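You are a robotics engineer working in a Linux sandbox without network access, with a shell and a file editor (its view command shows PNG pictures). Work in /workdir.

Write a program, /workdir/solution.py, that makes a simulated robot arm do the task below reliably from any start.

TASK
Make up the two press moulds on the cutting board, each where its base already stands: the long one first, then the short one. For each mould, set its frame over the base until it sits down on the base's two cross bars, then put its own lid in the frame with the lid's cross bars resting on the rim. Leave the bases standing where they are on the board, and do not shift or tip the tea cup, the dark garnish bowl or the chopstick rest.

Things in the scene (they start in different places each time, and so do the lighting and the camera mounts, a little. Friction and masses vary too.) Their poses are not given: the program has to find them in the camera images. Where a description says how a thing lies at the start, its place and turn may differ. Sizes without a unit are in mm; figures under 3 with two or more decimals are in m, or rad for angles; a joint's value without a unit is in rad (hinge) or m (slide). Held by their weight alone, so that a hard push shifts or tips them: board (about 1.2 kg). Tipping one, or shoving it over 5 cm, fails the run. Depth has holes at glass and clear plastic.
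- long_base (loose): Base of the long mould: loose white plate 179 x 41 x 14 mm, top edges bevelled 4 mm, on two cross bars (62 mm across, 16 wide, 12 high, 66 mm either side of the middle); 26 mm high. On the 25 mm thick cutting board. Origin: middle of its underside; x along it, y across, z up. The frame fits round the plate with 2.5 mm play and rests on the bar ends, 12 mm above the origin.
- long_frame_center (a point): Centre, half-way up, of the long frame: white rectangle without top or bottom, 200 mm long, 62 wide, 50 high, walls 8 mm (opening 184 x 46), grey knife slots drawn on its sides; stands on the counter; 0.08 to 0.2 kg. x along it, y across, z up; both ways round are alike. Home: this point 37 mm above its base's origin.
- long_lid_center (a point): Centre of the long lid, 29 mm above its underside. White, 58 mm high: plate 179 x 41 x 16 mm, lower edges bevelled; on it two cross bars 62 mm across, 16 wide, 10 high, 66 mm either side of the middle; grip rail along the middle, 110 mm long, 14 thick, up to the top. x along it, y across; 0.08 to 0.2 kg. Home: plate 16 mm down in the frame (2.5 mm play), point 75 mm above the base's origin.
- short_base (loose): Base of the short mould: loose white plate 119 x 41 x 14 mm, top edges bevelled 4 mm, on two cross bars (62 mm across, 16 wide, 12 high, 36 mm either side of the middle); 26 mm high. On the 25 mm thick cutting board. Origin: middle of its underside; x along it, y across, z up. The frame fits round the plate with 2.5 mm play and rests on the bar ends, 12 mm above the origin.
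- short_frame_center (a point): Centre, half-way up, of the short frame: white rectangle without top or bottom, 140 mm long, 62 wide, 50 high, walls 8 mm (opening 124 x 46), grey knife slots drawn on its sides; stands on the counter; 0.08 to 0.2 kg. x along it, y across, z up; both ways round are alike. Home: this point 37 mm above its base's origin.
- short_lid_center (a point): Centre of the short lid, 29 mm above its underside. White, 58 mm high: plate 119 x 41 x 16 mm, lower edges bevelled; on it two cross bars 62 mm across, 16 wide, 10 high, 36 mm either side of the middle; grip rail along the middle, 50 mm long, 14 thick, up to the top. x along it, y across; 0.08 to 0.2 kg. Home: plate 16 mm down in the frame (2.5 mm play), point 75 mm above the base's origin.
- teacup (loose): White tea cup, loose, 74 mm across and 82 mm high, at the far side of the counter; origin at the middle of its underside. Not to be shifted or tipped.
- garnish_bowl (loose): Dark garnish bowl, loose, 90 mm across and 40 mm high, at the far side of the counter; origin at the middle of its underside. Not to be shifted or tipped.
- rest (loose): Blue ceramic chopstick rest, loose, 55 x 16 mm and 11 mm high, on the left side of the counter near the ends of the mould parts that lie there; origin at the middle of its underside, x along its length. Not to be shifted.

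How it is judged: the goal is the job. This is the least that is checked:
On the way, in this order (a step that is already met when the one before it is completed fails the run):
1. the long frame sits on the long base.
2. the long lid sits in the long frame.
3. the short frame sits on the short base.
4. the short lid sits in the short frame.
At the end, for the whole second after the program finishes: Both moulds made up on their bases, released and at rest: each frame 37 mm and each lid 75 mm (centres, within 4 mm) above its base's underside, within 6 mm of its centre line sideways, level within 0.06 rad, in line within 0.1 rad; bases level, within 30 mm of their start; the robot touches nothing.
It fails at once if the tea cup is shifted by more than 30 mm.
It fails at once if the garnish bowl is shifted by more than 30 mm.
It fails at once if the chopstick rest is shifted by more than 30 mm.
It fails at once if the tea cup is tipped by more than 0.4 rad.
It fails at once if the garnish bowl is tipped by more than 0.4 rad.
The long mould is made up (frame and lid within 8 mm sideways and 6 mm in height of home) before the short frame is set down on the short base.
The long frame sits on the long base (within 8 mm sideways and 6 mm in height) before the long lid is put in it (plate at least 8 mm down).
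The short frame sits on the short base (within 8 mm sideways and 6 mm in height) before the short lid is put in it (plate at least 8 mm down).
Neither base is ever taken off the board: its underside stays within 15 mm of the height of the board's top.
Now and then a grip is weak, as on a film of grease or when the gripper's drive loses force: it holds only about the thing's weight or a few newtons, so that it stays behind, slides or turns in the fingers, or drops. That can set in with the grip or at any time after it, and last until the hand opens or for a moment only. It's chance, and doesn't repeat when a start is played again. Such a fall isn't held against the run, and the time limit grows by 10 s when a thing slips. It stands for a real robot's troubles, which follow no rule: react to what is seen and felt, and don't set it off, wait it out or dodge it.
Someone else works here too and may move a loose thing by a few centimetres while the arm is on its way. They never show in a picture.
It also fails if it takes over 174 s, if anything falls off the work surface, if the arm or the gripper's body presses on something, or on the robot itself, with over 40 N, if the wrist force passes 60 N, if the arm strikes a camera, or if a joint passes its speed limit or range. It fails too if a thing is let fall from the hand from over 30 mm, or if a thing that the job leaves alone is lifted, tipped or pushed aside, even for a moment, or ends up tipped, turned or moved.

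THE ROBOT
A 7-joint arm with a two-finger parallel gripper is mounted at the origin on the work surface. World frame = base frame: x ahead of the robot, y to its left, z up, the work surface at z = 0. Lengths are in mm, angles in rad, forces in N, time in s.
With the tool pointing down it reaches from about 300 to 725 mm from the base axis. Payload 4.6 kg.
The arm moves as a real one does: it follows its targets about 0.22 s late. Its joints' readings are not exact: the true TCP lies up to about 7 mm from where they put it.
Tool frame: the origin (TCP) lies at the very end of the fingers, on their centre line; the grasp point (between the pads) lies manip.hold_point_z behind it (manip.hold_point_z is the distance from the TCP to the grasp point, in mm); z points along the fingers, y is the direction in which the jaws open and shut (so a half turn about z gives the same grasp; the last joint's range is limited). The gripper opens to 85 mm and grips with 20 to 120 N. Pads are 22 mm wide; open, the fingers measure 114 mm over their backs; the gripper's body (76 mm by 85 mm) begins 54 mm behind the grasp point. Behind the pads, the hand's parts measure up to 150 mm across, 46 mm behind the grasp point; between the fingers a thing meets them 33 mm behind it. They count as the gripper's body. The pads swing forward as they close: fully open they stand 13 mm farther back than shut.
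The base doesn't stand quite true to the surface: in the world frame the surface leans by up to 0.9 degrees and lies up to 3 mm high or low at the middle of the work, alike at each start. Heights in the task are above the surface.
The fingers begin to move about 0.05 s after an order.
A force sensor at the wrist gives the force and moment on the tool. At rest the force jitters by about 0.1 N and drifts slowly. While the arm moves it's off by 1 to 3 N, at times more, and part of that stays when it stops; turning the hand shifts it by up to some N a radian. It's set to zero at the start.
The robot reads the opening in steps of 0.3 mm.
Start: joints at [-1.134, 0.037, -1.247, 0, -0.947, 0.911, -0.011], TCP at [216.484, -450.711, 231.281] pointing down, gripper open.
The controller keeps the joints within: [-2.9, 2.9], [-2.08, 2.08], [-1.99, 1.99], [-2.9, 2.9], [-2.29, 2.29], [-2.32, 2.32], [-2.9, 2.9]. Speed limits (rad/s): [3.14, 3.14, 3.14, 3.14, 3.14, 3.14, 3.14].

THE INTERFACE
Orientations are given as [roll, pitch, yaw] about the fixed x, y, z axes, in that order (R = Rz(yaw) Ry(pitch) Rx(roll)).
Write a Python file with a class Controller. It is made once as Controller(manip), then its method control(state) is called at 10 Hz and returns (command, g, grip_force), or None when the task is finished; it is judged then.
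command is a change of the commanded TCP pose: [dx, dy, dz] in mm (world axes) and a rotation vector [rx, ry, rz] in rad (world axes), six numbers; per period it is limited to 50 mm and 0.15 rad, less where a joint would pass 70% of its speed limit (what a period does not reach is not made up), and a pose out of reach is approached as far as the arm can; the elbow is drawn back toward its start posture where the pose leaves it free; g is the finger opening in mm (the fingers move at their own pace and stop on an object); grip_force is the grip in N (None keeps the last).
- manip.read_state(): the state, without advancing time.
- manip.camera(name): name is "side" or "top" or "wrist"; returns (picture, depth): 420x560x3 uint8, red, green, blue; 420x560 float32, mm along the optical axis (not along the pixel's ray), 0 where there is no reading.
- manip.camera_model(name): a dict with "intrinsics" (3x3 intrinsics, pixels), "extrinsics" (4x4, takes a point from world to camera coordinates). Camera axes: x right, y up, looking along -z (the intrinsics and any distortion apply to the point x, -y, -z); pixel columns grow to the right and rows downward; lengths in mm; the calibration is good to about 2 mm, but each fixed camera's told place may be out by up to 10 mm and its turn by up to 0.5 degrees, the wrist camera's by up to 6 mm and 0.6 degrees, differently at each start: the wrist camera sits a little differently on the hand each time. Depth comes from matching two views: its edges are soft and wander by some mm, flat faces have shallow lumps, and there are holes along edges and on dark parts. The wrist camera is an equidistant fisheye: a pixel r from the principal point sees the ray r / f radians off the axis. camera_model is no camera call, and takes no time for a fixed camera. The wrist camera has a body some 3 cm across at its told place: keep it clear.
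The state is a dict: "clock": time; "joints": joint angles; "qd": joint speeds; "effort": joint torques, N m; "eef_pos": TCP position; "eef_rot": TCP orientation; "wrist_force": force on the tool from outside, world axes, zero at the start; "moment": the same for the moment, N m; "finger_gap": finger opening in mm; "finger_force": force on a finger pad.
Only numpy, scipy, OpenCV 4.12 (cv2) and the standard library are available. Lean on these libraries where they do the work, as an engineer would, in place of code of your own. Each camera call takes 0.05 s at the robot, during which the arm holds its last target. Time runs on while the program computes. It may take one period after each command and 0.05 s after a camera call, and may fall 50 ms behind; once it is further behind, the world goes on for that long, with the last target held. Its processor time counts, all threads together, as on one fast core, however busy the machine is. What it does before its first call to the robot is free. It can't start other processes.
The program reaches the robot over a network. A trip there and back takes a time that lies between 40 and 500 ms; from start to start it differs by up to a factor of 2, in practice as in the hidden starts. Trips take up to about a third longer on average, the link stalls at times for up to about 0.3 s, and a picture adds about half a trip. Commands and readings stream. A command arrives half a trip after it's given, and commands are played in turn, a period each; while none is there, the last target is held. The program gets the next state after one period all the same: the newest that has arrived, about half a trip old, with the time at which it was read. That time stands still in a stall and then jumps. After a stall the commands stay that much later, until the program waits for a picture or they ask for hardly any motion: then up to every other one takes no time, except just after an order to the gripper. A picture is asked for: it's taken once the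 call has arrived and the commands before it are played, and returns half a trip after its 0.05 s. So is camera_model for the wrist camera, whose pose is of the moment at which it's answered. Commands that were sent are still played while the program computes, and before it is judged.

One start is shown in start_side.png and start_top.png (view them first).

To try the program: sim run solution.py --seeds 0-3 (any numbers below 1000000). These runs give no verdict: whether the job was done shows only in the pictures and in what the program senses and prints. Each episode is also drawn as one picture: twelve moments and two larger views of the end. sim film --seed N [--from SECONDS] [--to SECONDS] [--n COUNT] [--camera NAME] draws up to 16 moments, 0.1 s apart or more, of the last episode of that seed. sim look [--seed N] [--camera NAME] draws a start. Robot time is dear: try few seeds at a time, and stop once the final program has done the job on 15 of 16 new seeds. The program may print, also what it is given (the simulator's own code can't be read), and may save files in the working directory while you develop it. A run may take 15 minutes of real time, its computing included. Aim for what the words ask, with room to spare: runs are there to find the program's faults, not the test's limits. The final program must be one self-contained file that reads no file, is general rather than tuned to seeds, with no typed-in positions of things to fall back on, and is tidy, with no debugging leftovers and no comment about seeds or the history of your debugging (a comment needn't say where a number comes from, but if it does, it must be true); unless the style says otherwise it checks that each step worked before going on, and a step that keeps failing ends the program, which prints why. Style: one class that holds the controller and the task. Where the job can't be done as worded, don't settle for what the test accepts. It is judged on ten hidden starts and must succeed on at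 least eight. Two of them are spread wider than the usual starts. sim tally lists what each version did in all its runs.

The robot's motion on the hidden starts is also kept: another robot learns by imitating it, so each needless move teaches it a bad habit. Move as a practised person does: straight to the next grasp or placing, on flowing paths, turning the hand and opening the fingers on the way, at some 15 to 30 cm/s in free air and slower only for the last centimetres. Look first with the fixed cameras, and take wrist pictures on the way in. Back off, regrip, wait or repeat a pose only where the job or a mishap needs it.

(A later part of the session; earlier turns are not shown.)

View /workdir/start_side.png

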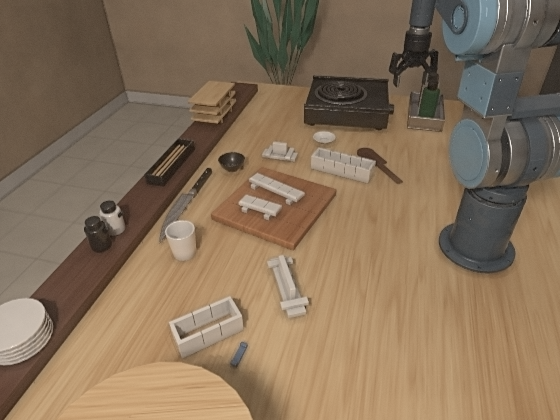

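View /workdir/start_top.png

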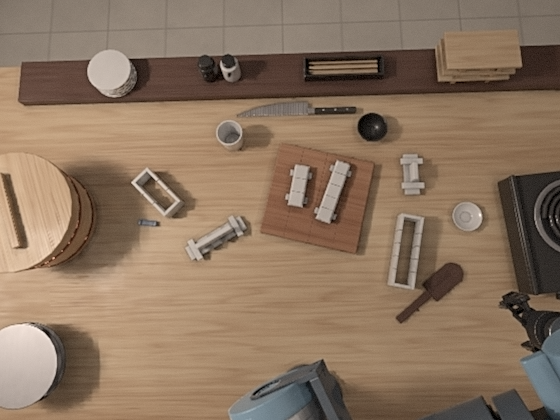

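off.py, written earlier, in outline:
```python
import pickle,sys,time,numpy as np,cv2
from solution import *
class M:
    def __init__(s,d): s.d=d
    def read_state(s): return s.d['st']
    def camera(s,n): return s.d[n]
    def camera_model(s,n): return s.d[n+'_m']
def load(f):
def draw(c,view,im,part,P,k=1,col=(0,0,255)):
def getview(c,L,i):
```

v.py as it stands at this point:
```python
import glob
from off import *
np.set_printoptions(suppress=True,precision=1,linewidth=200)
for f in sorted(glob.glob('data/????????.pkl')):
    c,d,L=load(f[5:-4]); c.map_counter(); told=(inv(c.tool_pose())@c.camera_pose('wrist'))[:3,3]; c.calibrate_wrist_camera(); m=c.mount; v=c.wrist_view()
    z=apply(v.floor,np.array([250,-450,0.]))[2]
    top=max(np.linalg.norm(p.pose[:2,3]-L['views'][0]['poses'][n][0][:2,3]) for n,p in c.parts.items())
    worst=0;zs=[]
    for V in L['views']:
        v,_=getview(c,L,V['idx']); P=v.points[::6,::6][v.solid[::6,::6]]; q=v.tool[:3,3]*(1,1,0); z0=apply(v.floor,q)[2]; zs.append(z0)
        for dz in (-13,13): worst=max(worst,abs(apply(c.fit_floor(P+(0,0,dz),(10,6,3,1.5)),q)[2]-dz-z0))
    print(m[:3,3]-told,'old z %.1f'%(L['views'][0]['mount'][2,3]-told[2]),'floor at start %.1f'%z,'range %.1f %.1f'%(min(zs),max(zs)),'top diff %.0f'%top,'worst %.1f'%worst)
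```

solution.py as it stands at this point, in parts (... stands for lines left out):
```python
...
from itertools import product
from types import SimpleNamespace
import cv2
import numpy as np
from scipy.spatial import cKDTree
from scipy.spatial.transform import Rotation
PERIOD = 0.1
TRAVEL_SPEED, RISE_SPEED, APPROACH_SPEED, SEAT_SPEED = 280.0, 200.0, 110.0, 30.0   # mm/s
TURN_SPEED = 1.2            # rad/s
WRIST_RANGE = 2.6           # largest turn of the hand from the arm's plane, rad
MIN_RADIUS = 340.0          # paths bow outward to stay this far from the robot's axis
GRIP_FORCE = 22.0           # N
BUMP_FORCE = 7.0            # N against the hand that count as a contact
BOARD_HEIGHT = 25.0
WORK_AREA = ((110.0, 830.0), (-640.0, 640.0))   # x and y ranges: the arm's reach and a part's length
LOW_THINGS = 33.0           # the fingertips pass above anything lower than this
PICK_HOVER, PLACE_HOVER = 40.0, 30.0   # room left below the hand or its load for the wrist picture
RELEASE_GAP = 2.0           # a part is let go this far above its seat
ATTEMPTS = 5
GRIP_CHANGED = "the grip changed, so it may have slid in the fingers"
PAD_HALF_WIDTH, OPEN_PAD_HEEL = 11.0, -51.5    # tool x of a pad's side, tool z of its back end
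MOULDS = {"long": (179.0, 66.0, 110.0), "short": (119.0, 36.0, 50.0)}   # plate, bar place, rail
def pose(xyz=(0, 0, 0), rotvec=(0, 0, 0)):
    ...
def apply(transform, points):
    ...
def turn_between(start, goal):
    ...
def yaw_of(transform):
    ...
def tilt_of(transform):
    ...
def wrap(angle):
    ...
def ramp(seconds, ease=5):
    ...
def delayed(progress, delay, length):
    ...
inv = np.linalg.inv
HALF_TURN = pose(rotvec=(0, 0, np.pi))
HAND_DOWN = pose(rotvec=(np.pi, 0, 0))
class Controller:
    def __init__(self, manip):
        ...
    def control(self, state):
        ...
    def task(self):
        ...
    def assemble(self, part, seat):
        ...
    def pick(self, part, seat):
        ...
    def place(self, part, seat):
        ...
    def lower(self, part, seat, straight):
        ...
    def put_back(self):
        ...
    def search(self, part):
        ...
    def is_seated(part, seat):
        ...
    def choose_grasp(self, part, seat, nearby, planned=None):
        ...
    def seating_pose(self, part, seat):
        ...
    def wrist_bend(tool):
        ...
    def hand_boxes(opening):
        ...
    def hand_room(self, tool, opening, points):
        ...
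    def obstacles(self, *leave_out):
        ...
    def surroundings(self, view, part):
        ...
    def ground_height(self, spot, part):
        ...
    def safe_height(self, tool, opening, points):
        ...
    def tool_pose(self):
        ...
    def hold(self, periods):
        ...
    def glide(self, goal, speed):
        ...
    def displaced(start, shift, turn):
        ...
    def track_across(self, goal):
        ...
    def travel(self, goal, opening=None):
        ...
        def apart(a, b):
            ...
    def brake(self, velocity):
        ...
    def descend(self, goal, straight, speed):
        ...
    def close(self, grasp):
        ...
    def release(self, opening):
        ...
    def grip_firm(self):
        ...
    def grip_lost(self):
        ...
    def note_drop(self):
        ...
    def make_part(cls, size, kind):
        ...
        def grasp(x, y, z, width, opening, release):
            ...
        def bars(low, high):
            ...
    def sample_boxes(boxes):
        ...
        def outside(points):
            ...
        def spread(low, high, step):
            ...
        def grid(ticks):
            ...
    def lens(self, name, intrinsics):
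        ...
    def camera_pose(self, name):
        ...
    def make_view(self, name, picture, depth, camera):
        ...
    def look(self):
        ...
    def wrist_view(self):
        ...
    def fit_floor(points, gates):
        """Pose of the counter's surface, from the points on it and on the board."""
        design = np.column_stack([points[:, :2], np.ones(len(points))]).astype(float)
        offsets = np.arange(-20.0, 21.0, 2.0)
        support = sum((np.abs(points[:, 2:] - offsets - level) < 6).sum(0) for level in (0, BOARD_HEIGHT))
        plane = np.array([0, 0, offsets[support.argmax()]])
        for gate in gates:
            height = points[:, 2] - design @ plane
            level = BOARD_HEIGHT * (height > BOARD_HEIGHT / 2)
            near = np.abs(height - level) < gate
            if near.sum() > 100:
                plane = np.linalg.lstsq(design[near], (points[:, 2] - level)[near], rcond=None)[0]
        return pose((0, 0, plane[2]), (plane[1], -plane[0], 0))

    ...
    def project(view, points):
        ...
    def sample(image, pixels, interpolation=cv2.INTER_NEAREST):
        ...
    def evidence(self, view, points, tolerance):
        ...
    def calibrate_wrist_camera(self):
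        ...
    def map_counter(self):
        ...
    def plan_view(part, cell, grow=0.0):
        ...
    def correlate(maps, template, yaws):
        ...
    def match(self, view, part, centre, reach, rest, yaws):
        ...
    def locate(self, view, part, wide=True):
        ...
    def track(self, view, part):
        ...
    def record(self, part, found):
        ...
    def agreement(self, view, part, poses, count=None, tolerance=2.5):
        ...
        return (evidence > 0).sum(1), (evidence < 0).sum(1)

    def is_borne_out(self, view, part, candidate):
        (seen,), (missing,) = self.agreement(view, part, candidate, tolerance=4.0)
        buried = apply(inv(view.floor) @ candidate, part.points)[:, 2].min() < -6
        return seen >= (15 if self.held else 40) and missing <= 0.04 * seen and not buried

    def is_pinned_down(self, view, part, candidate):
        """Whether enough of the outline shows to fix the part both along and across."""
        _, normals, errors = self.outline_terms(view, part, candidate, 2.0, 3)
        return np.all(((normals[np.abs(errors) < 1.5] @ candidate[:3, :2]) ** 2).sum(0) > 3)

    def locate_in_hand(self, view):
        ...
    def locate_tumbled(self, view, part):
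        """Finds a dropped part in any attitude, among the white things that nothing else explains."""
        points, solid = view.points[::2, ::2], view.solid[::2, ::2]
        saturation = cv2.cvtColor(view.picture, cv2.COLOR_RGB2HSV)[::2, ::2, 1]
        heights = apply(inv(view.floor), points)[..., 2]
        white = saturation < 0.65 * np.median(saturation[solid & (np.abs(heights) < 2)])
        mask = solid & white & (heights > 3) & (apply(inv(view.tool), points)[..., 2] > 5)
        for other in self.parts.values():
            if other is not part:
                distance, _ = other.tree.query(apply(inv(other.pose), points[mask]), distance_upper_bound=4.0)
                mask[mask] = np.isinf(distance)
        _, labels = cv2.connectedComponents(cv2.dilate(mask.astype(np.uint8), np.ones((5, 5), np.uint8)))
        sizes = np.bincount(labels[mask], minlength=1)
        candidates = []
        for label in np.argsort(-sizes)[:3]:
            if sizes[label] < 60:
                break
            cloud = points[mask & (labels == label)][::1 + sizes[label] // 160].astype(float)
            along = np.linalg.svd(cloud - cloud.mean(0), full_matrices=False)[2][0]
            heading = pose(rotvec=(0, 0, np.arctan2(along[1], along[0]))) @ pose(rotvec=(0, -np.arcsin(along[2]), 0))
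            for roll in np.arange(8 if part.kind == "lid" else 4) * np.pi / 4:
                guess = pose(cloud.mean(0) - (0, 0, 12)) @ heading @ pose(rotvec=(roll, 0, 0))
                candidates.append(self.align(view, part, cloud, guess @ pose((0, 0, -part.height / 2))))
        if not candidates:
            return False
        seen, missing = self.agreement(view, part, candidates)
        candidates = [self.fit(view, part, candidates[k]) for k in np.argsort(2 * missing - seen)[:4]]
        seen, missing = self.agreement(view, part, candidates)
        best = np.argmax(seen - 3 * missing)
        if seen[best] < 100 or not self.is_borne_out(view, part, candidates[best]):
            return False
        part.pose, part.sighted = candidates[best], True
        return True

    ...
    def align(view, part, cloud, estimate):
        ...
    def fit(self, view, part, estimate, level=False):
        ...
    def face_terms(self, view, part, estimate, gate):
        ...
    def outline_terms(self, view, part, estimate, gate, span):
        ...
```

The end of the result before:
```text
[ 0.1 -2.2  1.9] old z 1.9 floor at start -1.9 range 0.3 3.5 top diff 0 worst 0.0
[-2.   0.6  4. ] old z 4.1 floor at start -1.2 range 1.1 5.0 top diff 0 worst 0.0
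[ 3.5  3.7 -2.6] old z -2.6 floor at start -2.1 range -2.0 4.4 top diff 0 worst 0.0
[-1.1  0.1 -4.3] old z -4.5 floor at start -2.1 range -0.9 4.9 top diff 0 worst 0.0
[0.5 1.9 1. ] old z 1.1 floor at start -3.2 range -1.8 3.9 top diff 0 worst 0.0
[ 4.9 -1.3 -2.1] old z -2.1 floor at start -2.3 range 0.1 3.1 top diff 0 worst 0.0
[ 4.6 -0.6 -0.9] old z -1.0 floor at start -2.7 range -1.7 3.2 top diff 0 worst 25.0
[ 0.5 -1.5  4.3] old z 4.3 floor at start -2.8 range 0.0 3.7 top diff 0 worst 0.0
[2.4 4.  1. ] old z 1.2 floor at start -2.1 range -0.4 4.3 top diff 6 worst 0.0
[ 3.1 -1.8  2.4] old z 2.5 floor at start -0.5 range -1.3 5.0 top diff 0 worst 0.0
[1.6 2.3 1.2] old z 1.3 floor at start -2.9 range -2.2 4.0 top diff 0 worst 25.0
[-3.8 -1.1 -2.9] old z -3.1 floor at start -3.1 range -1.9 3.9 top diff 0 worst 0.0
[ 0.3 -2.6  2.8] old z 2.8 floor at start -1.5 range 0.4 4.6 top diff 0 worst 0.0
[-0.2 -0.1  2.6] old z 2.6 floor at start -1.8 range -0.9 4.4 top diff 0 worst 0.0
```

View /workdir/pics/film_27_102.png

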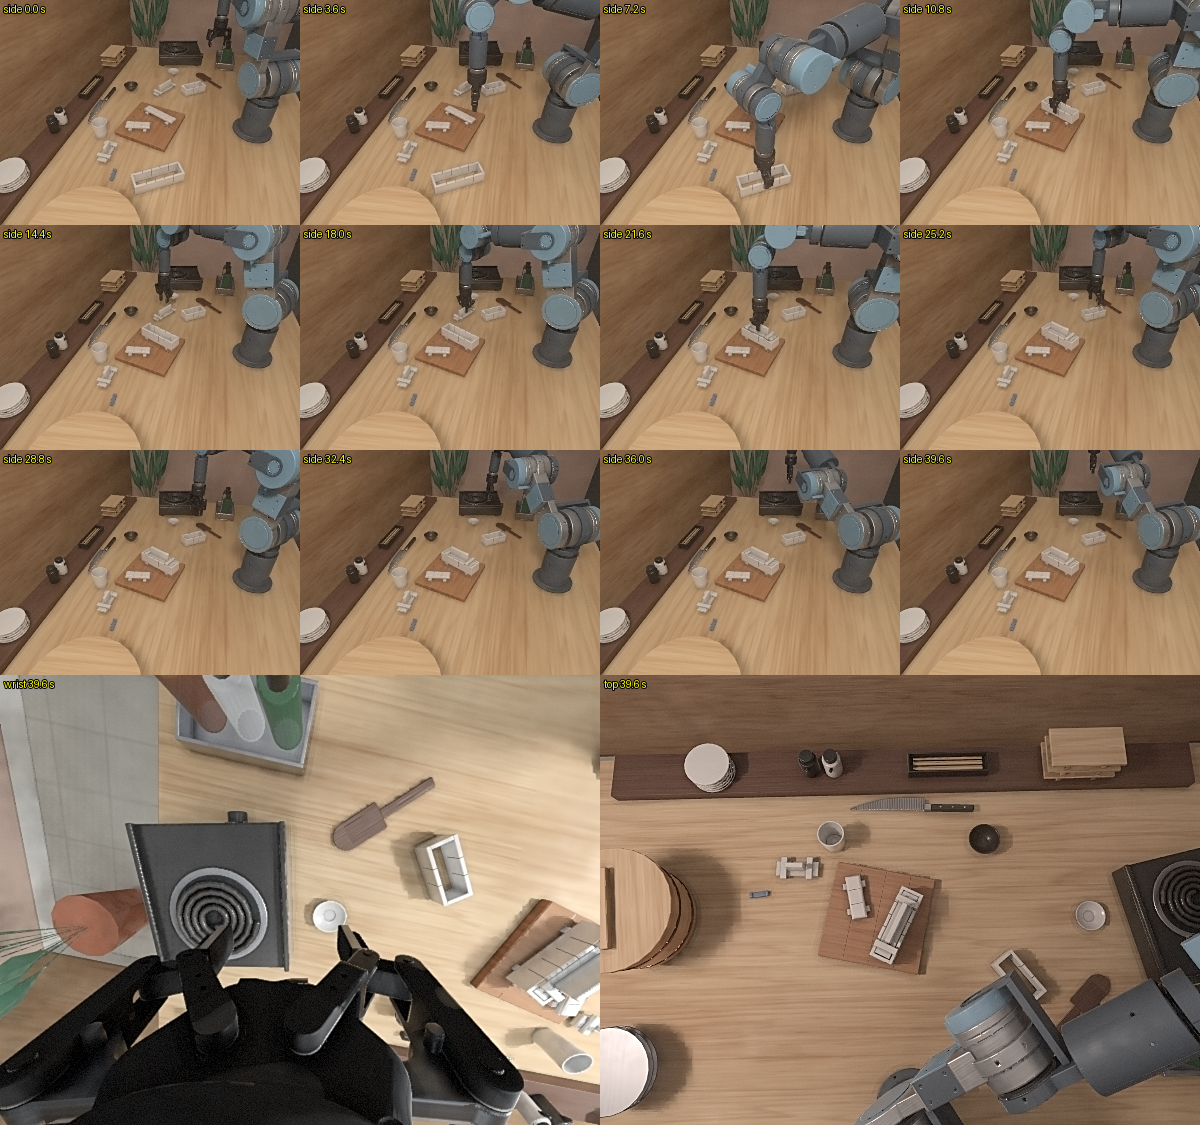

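```bash
cd /workdir; cat > ed.py <<'E'
s=open('solution.py').read()
def rep(a,b):
    global s
    assert s.count(a)>=1,a
    s=s.replace(a,b)
rep("""        offsets = np.arange(-20.0, 21.0, 2.0)
        support = sum((np.abs(points[:, 2:] - offsets - level) < 6).sum(0) for level in (0, BOARD_HEIGHT))
        plane = np.array([0, 0, offsets[support.argmax()]])
""","""        offsets = np.arange(-14.0, 15.0, 2.0)
        on_counter, on_board = ((np.abs(points[:, 2:] - offsets - level) < 6).sum(0) for level in (0, BOARD_HEIGHT))
        plane = np.array([0, 0, offsets[np.argmax(on_counter + 0.8 * on_board)]])
""")
rep("""        saturation = cv2.cvtColor(view.picture, cv2.COLOR_RGB2HSV)[::2, ::2, 1]
""","""        _, saturation, brightness = cv2.split(cv2.cvtColor(view.picture, cv2.COLOR_RGB2HSV)[::2, ::2])
""")
rep("""        white = saturation < 0.65 * np.median(saturation[solid & (np.abs(heights) < 2)])
""","""        counter = solid & (np.abs(heights) < 2)
        white = (saturation < 0.65 * np.median(saturation[counter])) & (brightness > np.median(brightness[counter]) / 2)
""")
rep("""        best = np.argmax(seen - 3 * missing)
        if seen[best] < 100 or not self.is_borne_out(view, part, candidates[best]):
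            return False
        part.pose, part.sighted = candidates[best], True
        return True
""","""        for k in np.argsort(3 * missing - seen):
            whole = part.tree.query(apply(inv(candidates[k]), points[mask]), distance_upper_bound=4.0)[0] < 4
            if (whole.sum() > 150 and self.is_borne_out(view, part, candidates[k])
                    and self.is_pinned_down(view, part, candidates[k], least=8)):
                part.pose, part.sighted = candidates[k], True
                return True
        return False
""")
s=s.replace("whole = part","covered = part").replace("whole.sum()","covered.sum()")
rep("def is_pinned_down(self, view, part, candidate):","def is_pinned_down(self, view, part, candidate, least=3):")
rep("** 2).sum(0) > 3)","** 2).sum(0) > least)")
s=s.replace("least=8","least=3").replace(", least=3))","))").replace(", least=3):","):").replace("> least)","> 3)")
open('solution.py','w').write(s)
E
python3 ed.py; export OPENBLAS_NUM_THREADS=1; python3 v.py | awk '{print $(NF-2),$NF}' | tr '\n' ';'; echo; python3 syn.py | awk '{print $4,$5,($7>3?"off":"ok")}' | sort | uniq -c
cat > fp.py <<'E'
from off import *
import glob
fp=n=0
for f in sorted(glob.glob('data/????????.pkl')):
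    c,d,L=load(f[5:-4])
    for V in L['views']:
        if V['held'] or V['idx']%2: continue
        v,_=getview(c,L,V['idx'])
        for nm in ('long frame','short frame','long lid','short lid'):
            for k,(p,s,a) in V['poses'].items(): c.parts[k].pose=p
            for j,k,e,r in L['fits']:
                if j==V['idx'] and c.is_borne_out(v,c.parts[k],r): c.parts[k].pose=r
            p=c.parts[nm]; old=p.pose; n+=1
            if c.locate_tumbled(v,p):
                e=np.linalg.norm(apply(p.pose,np.array([0,0,p.height/2]))-apply(old,np.array([0,0,p.height/2])))
                if e>25: fp+=1; print(f,V['idx'],nm,round(e),p.pose[:3,3].round(),round(tilt_of(p.pose),2))
print(fp,n)
E
python3 fp.py; awk 'length>120' solution.py
```

```text
0 0.0;0 25.0;0 0.0;0 25.0;0 0.0;0 0.0;0 0.0;0 0.0;6 0.0;0 0.0;0 0.0;0 0.0;0 25.0;0 0.0;
      7 False False off
     26 False True ok
      7 True True ok
0 260
/workdir/solution.py:872: UserWarning: Optimal rotation is not uniquely or poorly defined for the given sets of vectors.
  turn, _ = Rotation.align_vectors(cloud - there, front[nearest] - here, weights)
```

```bash
cd /workdir; wc -l solution.py; grep -n "def " solution.py | awk '{print $3}' | cut -d'(' -f1 | sort | uniq -d; sim run solution.py --seeds 102 | grep -v drawn
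```

```text
927 solution.py

seed 102: ran (42.7 s, 0.23 s of it while the program computed)
  peaks (forces smoothed over 0.04 s; joint_speed as a share of its limit): {'wrist_N': 12.23, 'joint_speed': 0.32}; upsets: ['long_frame was moved 26 mm at 3.9 s']
  printed:
    Both moulds are made up.
1 run
```

```bash
cd /workdir; sim run solution.py --seeds 200-207
```

```text
seed 200: ran (41.67 s, 0.52 s of it while the program computed)
  peaks (forces smoothed over 0.04 s; joint_speed as a share of its limit): {'wrist_N': 12.05, 'joint_speed': 0.31}
  printed:
    Both moulds are made up.
seed 201: ran (39.67 s, 0.4 s of it while the program computed)
  peaks (forces smoothed over 0.04 s; joint_speed as a share of its limit): {'wrist_N': 12.17, 'joint_speed': 0.29}
  printed:
    Both moulds are made up.
seed 202: ran (40.38 s, 0.36 s of it while the program computed)
  peaks (forces smoothed over 0.04 s; joint_speed as a share of its limit): {'wrist_N': 7.33, 'joint_speed': 0.49}
  printed:
    Both moulds are made up.
seed 203: ran (42.02 s, 0.14 s of it while the program computed)
  peaks (forces smoothed over 0.04 s; joint_speed as a share of its limit): {'wrist_N': 13.04, 'joint_speed': 0.5}; upsets: ['long_frame was moved 23 mm at 1.9 s']
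  printed:
    Both moulds are made up.
seed 204: ran (42.72 s, 0.09 s of it while the program computed)
  peaks (forces smoothed over 0.04 s; joint_speed as a share of its limit): {'wrist_N': 12.38, 'joint_speed': 0.23}
  printed:
    32.1 s, short lid: it slipped out of the fingers
    Both moulds are made up.
seed 205: ran (39.16 s, 0.61 s of it while the program computed)
  peaks (forces smoothed over 0.04 s; joint_speed as a share of its limit): {'wrist_N': 8.67, 'joint_speed': 0.34}; upsets: ['long_frame was moved 21 mm at 2.2 s']
  printed:
    Both moulds are made up.
seed 206: ran (38.46 s, 0.17 s of it while the program computed)
  peaks (forces smoothed over 0.04 s; joint_speed as a share of its limit): {'wrist_N': 12.59, 'joint_speed': 0.26}; upsets: ['long_frame was moved 22 mm at 2.1 s']
  printed:
    Both moulds are made up.
seed 207: ran (39.08 s, 0.36 s of it while the program computed)
  peaks (forces smoothed over 0.04 s; joint_speed as a share of its limit): {'wrist_N': 11.14, 'joint_speed': 0.29}; upsets: ['long_frame was moved 16 mm at 1.3 s']
  printed:
    Both moulds are made up.
seed 200 drawn, picture: /workdir/pics/film_36_200.png
seed 201 drawn, picture: /workdir/pics/film_36_201.png
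seed 202 drawn, picture: /workdir/pics/film_36_202.png
seed 203 drawn, picture: /workdir/pics/film_36_203.png
seed 204 drawn, picture: /workdir/pics/film_36_204.png
seed 205 drawn, picture: /workdir/pics/film_36_205.png
seed 206 drawn, picture: /workdir/pics/film_36_206.png
seed 207 drawn, picture: /workdir/pics/film_36_207.png
8 run
```

```bash
cd /workdir; sim run solution.py --seeds 208-215 | grep -v drawn; python3 - <<'E'
import cv2,glob,numpy as np
for k,r in enumerate((range(200,208),range(208,216))):
    ims=[]
    for s in r:
        im=cv2.imread(glob.glob('pics/film_*_%d.png'%s)[0]); a=im[675:1075,100:500]; b=cv2.resize(im[20:220,40:240],(200,200)); c=im[470:670,940:1140]
        t=np.hstack([a,np.vstack([b,c])]); cv2.putText(t,str(s),(300,20),0,.7,(0,0,255),2); ims.append(t)
    ims.append(0*t)
    cv2.imwrite('e%d.png'%k,np.vstack([np.hstack(ims[i:i+3]) for i in (0,3,6)]))
E
sim tally
```

View /workdir/e0.png

View /workdir/e1.png

```text
seed 208: ran (38.07 s, 0.1 s of it while the program computed)
  peaks (forces smoothed over 0.04 s; joint_speed as a share of its limit): {'wrist_N': 12.08, 'joint_speed': 0.31}
  printed:
    Both moulds are made up.
seed 209: ran (44.04 s, 0.4 s of it while the program computed)
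  peaks (forces smoothed over 0.04 s; joint_speed as a share of its limit): {'wrist_N': 10.94, 'joint_speed': 0.36}
  printed:
    23.9 s, short frame: it slipped out of the fingers
    Both moulds are made up.
seed 210: ran (39.04 s, 0.17 s of it while the program computed)
  peaks (forces smoothed over 0.04 s; joint_speed as a share of its limit): {'wrist_N': 13.21, 'joint_speed': 0.36}; upsets: ['long_frame was moved 23 mm at 2.2 s']
  printed:
    Both moulds are made up.
seed 211: ran (41.87 s, 0.25 s of it while the program computed)
  peaks (forces smoothed over 0.04 s; joint_speed as a share of its limit): {'wrist_N': 10.17, 'joint_speed': 0.26}; upsets: ['long_frame was moved 22 mm at 4.0 s']
  printed:
    Both moulds are made up.
seed 212: ran (42.71 s, 0.57 s of it while the program computed)
  peaks (forces smoothed over 0.04 s; joint_speed as a share of its limit): {'wrist_N': 12.62, 'joint_speed': 0.32}
  printed:
    5.5 s, long frame: it slipped out of the fingers
    Both moulds are made up.
seed 213: ran (40.68 s, 0.44 s of it while the program computed)
  peaks (forces smoothed over 0.04 s; joint_speed as a share of its limit): {'wrist_N': 10.54, 'joint_speed': 0.31}
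  printed:
    Both moulds are made up.
seed 214: ran (43.32 s, 0.47 s of it while the program computed)
  peaks (forces smoothed over 0.04 s; joint_speed as a share of its limit): {'wrist_N': 11.41, 'joint_speed': 0.26}; upsets: ['long_frame was moved 24 mm at 4.2 s']
  printed:
    Both moulds are made up.
seed 215: ran (42.38 s, 0.36 s of it while the program computed)
  peaks (forces smoothed over 0.04 s; joint_speed as a share of its limit): {'wrist_N': 12.79, 'joint_speed': 0.35}; upsets: ['long_frame was moved 25 mm at 4.0 s']
  printed:
    Both moulds are made up.
8 run
version 1, cap.py: 2 runs, on seeds 0-1; peak wrist force 0 N, highest fall 0 mm, largest shift of a thing to be left alone 0 mm
version 2, dev.py: 1 runs, on seeds 0; peak wrist force 23 N, highest fall 0 mm, largest shift of a thing to be left alone 2 mm
version 3, dev.py: 4 runs, on seeds 1-4; peak wrist force 14 N, highest fall 0 mm, largest shift of a thing to be left alone 0 mm
version 4, dev.py: 8 runs, on seeds 5-12; peak wrist force 13 N, highest fall 0 mm, largest shift of a thing to be left alone 0 mm
version 5, f1.py: 1 runs, on seeds 5; peak wrist force 62 N, highest fall 0 mm, largest shift of a thing to be left alone 0 mm
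version 6, f1.py: 1 runs, on seeds 5; peak wrist force 8 N, highest fall 3 mm, largest shift of a thing to be left alone 4 mm
version 7, f2.py: 1 runs, on seeds 10; peak wrist force 13 N, highest fall 2 mm, largest shift of a thing to be left alone 0 mm
version 8, f3.py: 1 runs, on seeds 13; peak wrist force 11 N, highest fall 1 mm, largest shift of a thing to be left alone 0 mm
version 9, solution.py: 8 runs, on seeds 100-107; peak wrist force 12 N, highest fall 1 mm, largest shift of a thing to be left alone 0 mm
version 10, solution.py as it stands: 17 runs, on seeds 102,200-215; peak wrist force 13 N, highest fall 1 mm, largest shift of a thing to be left alone 0 mm
```

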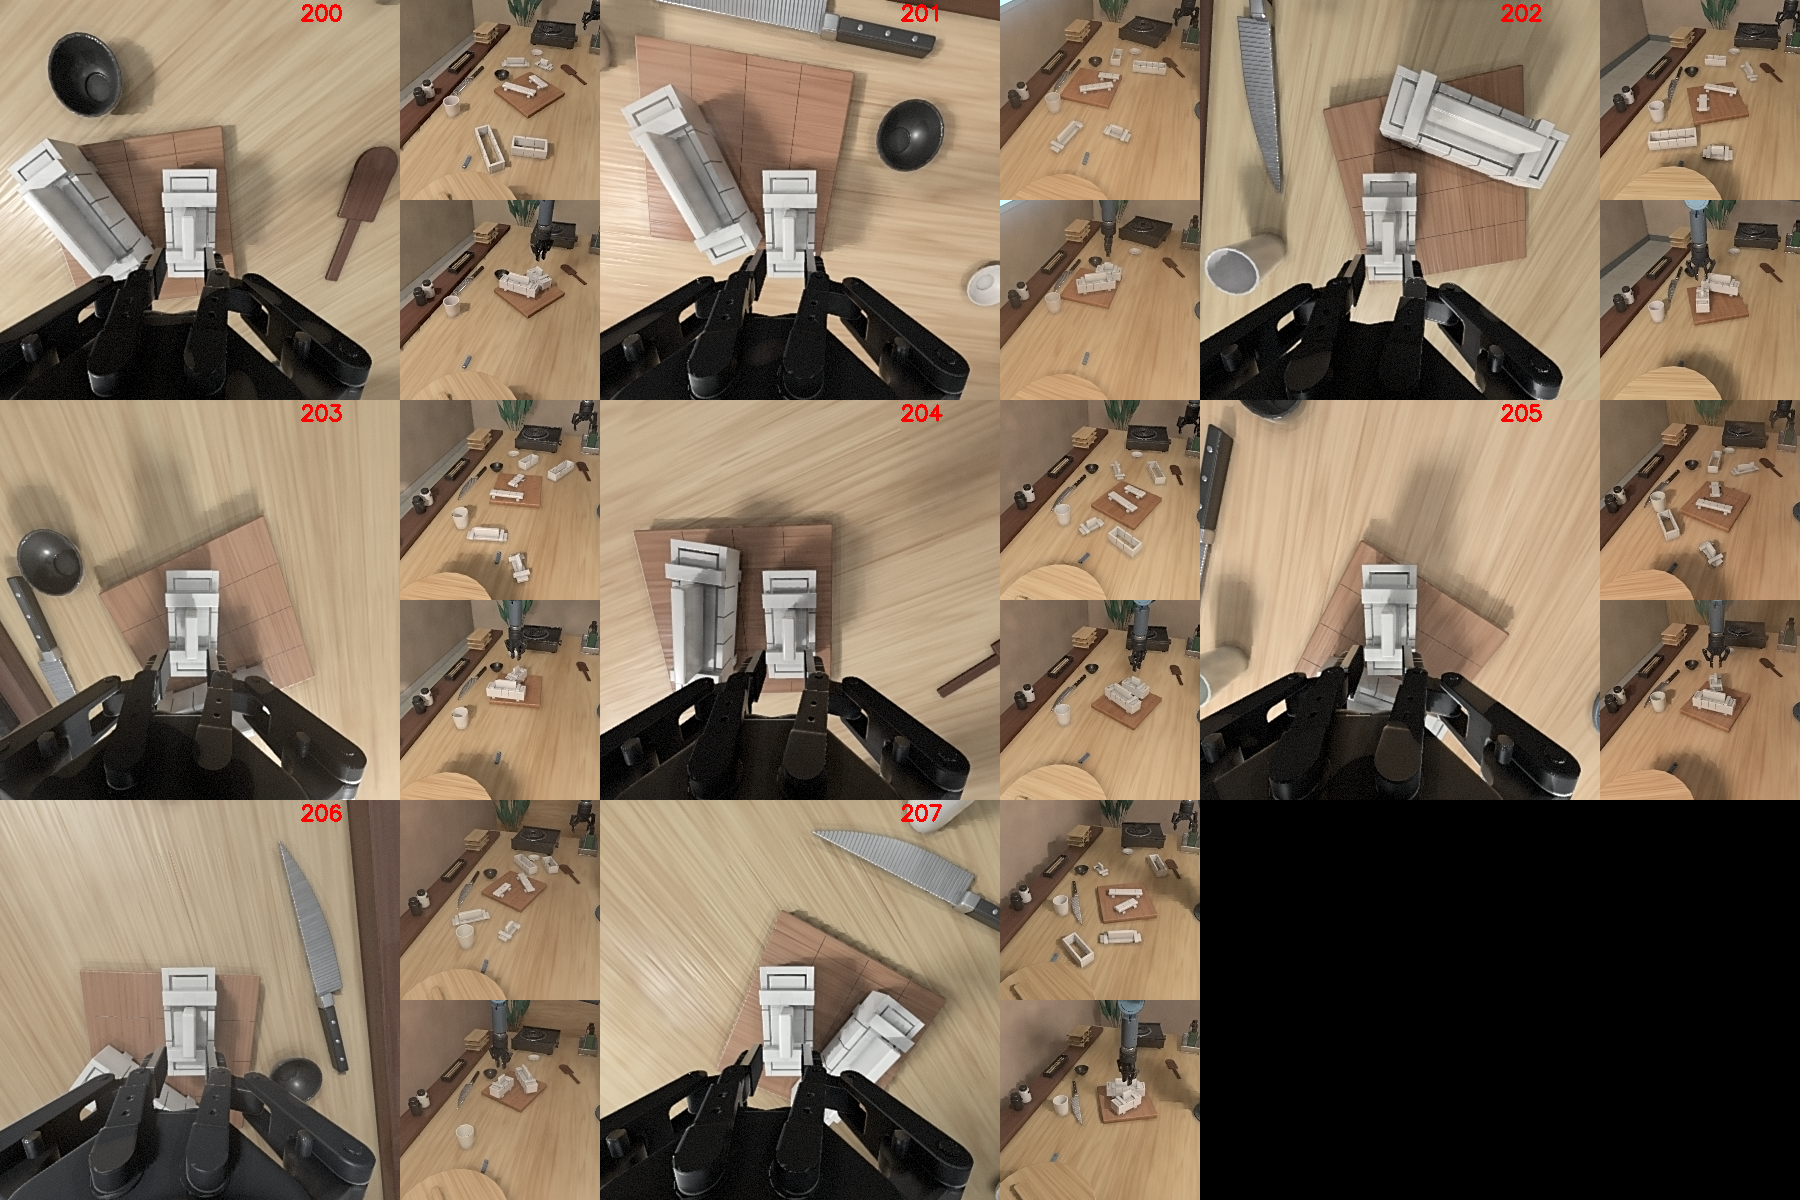

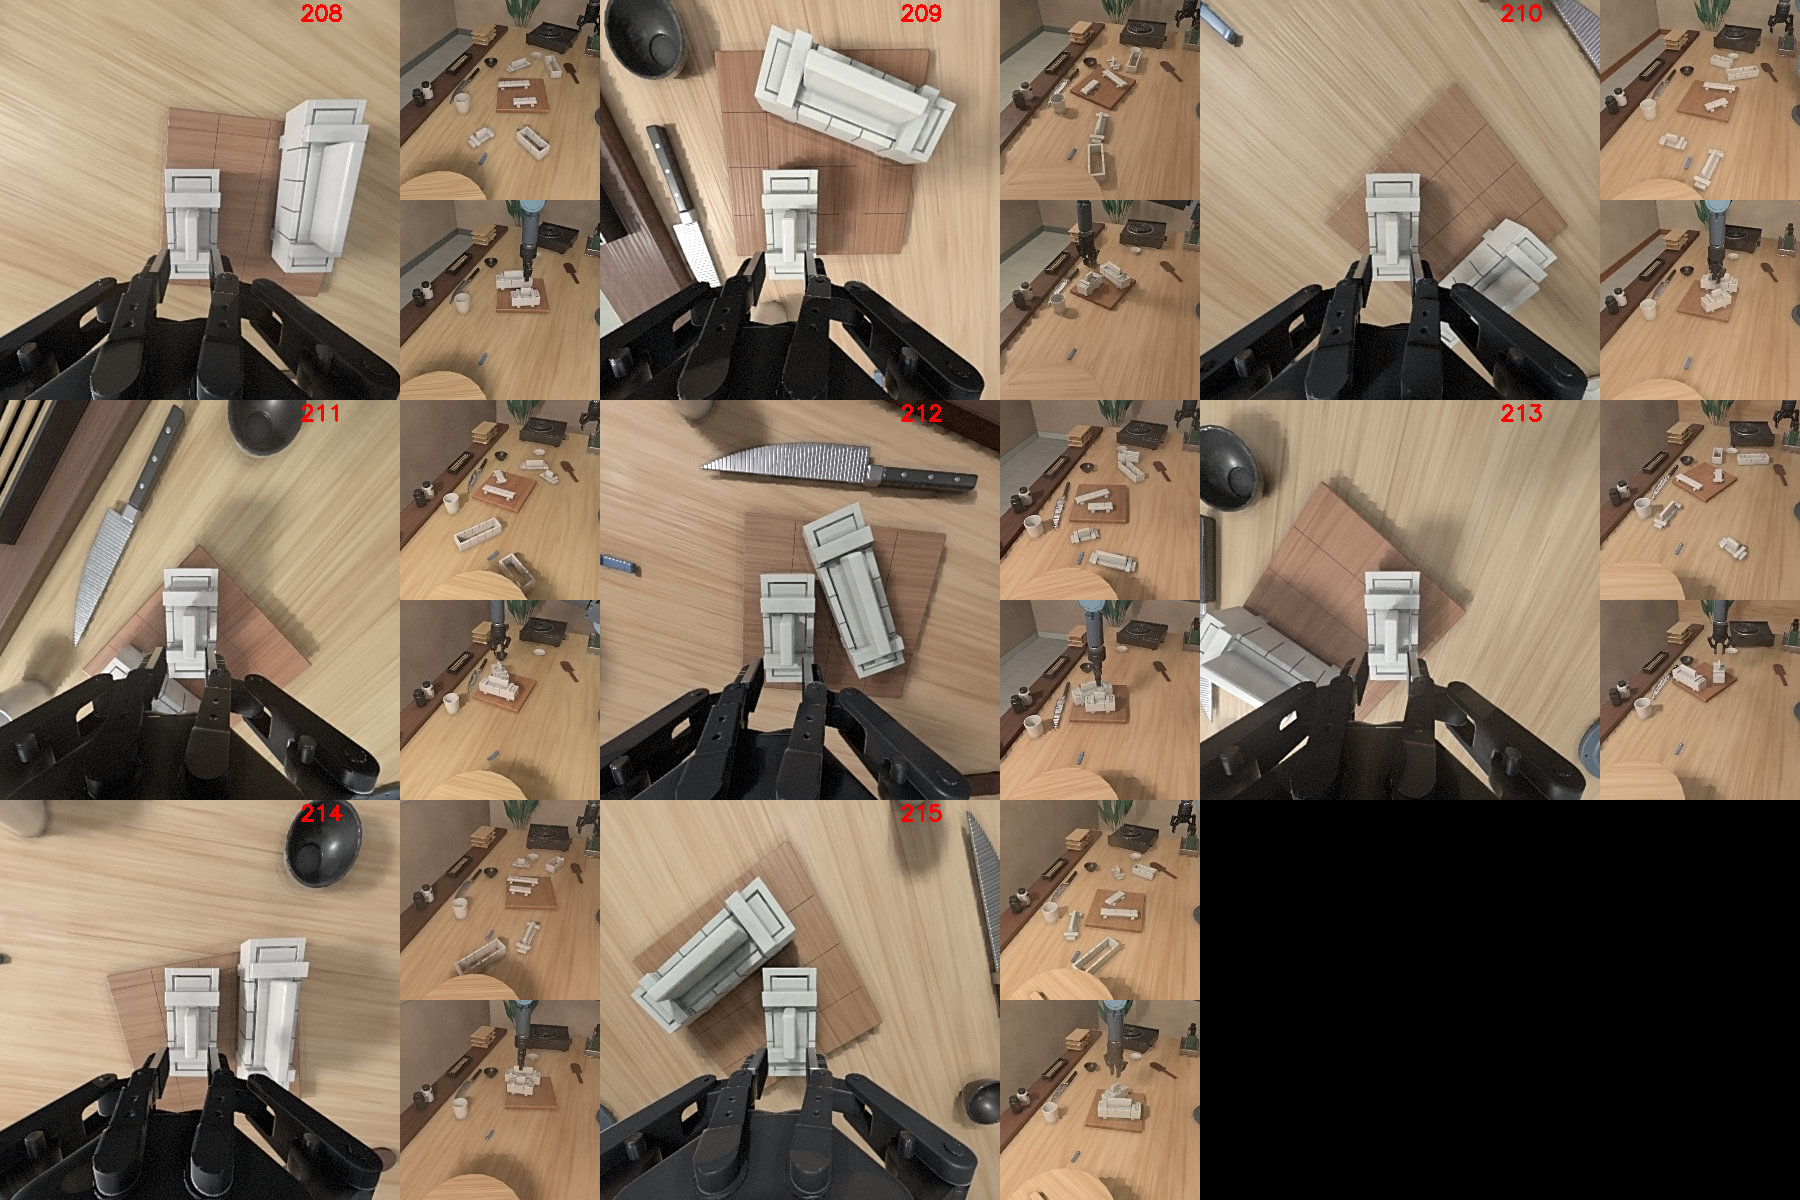

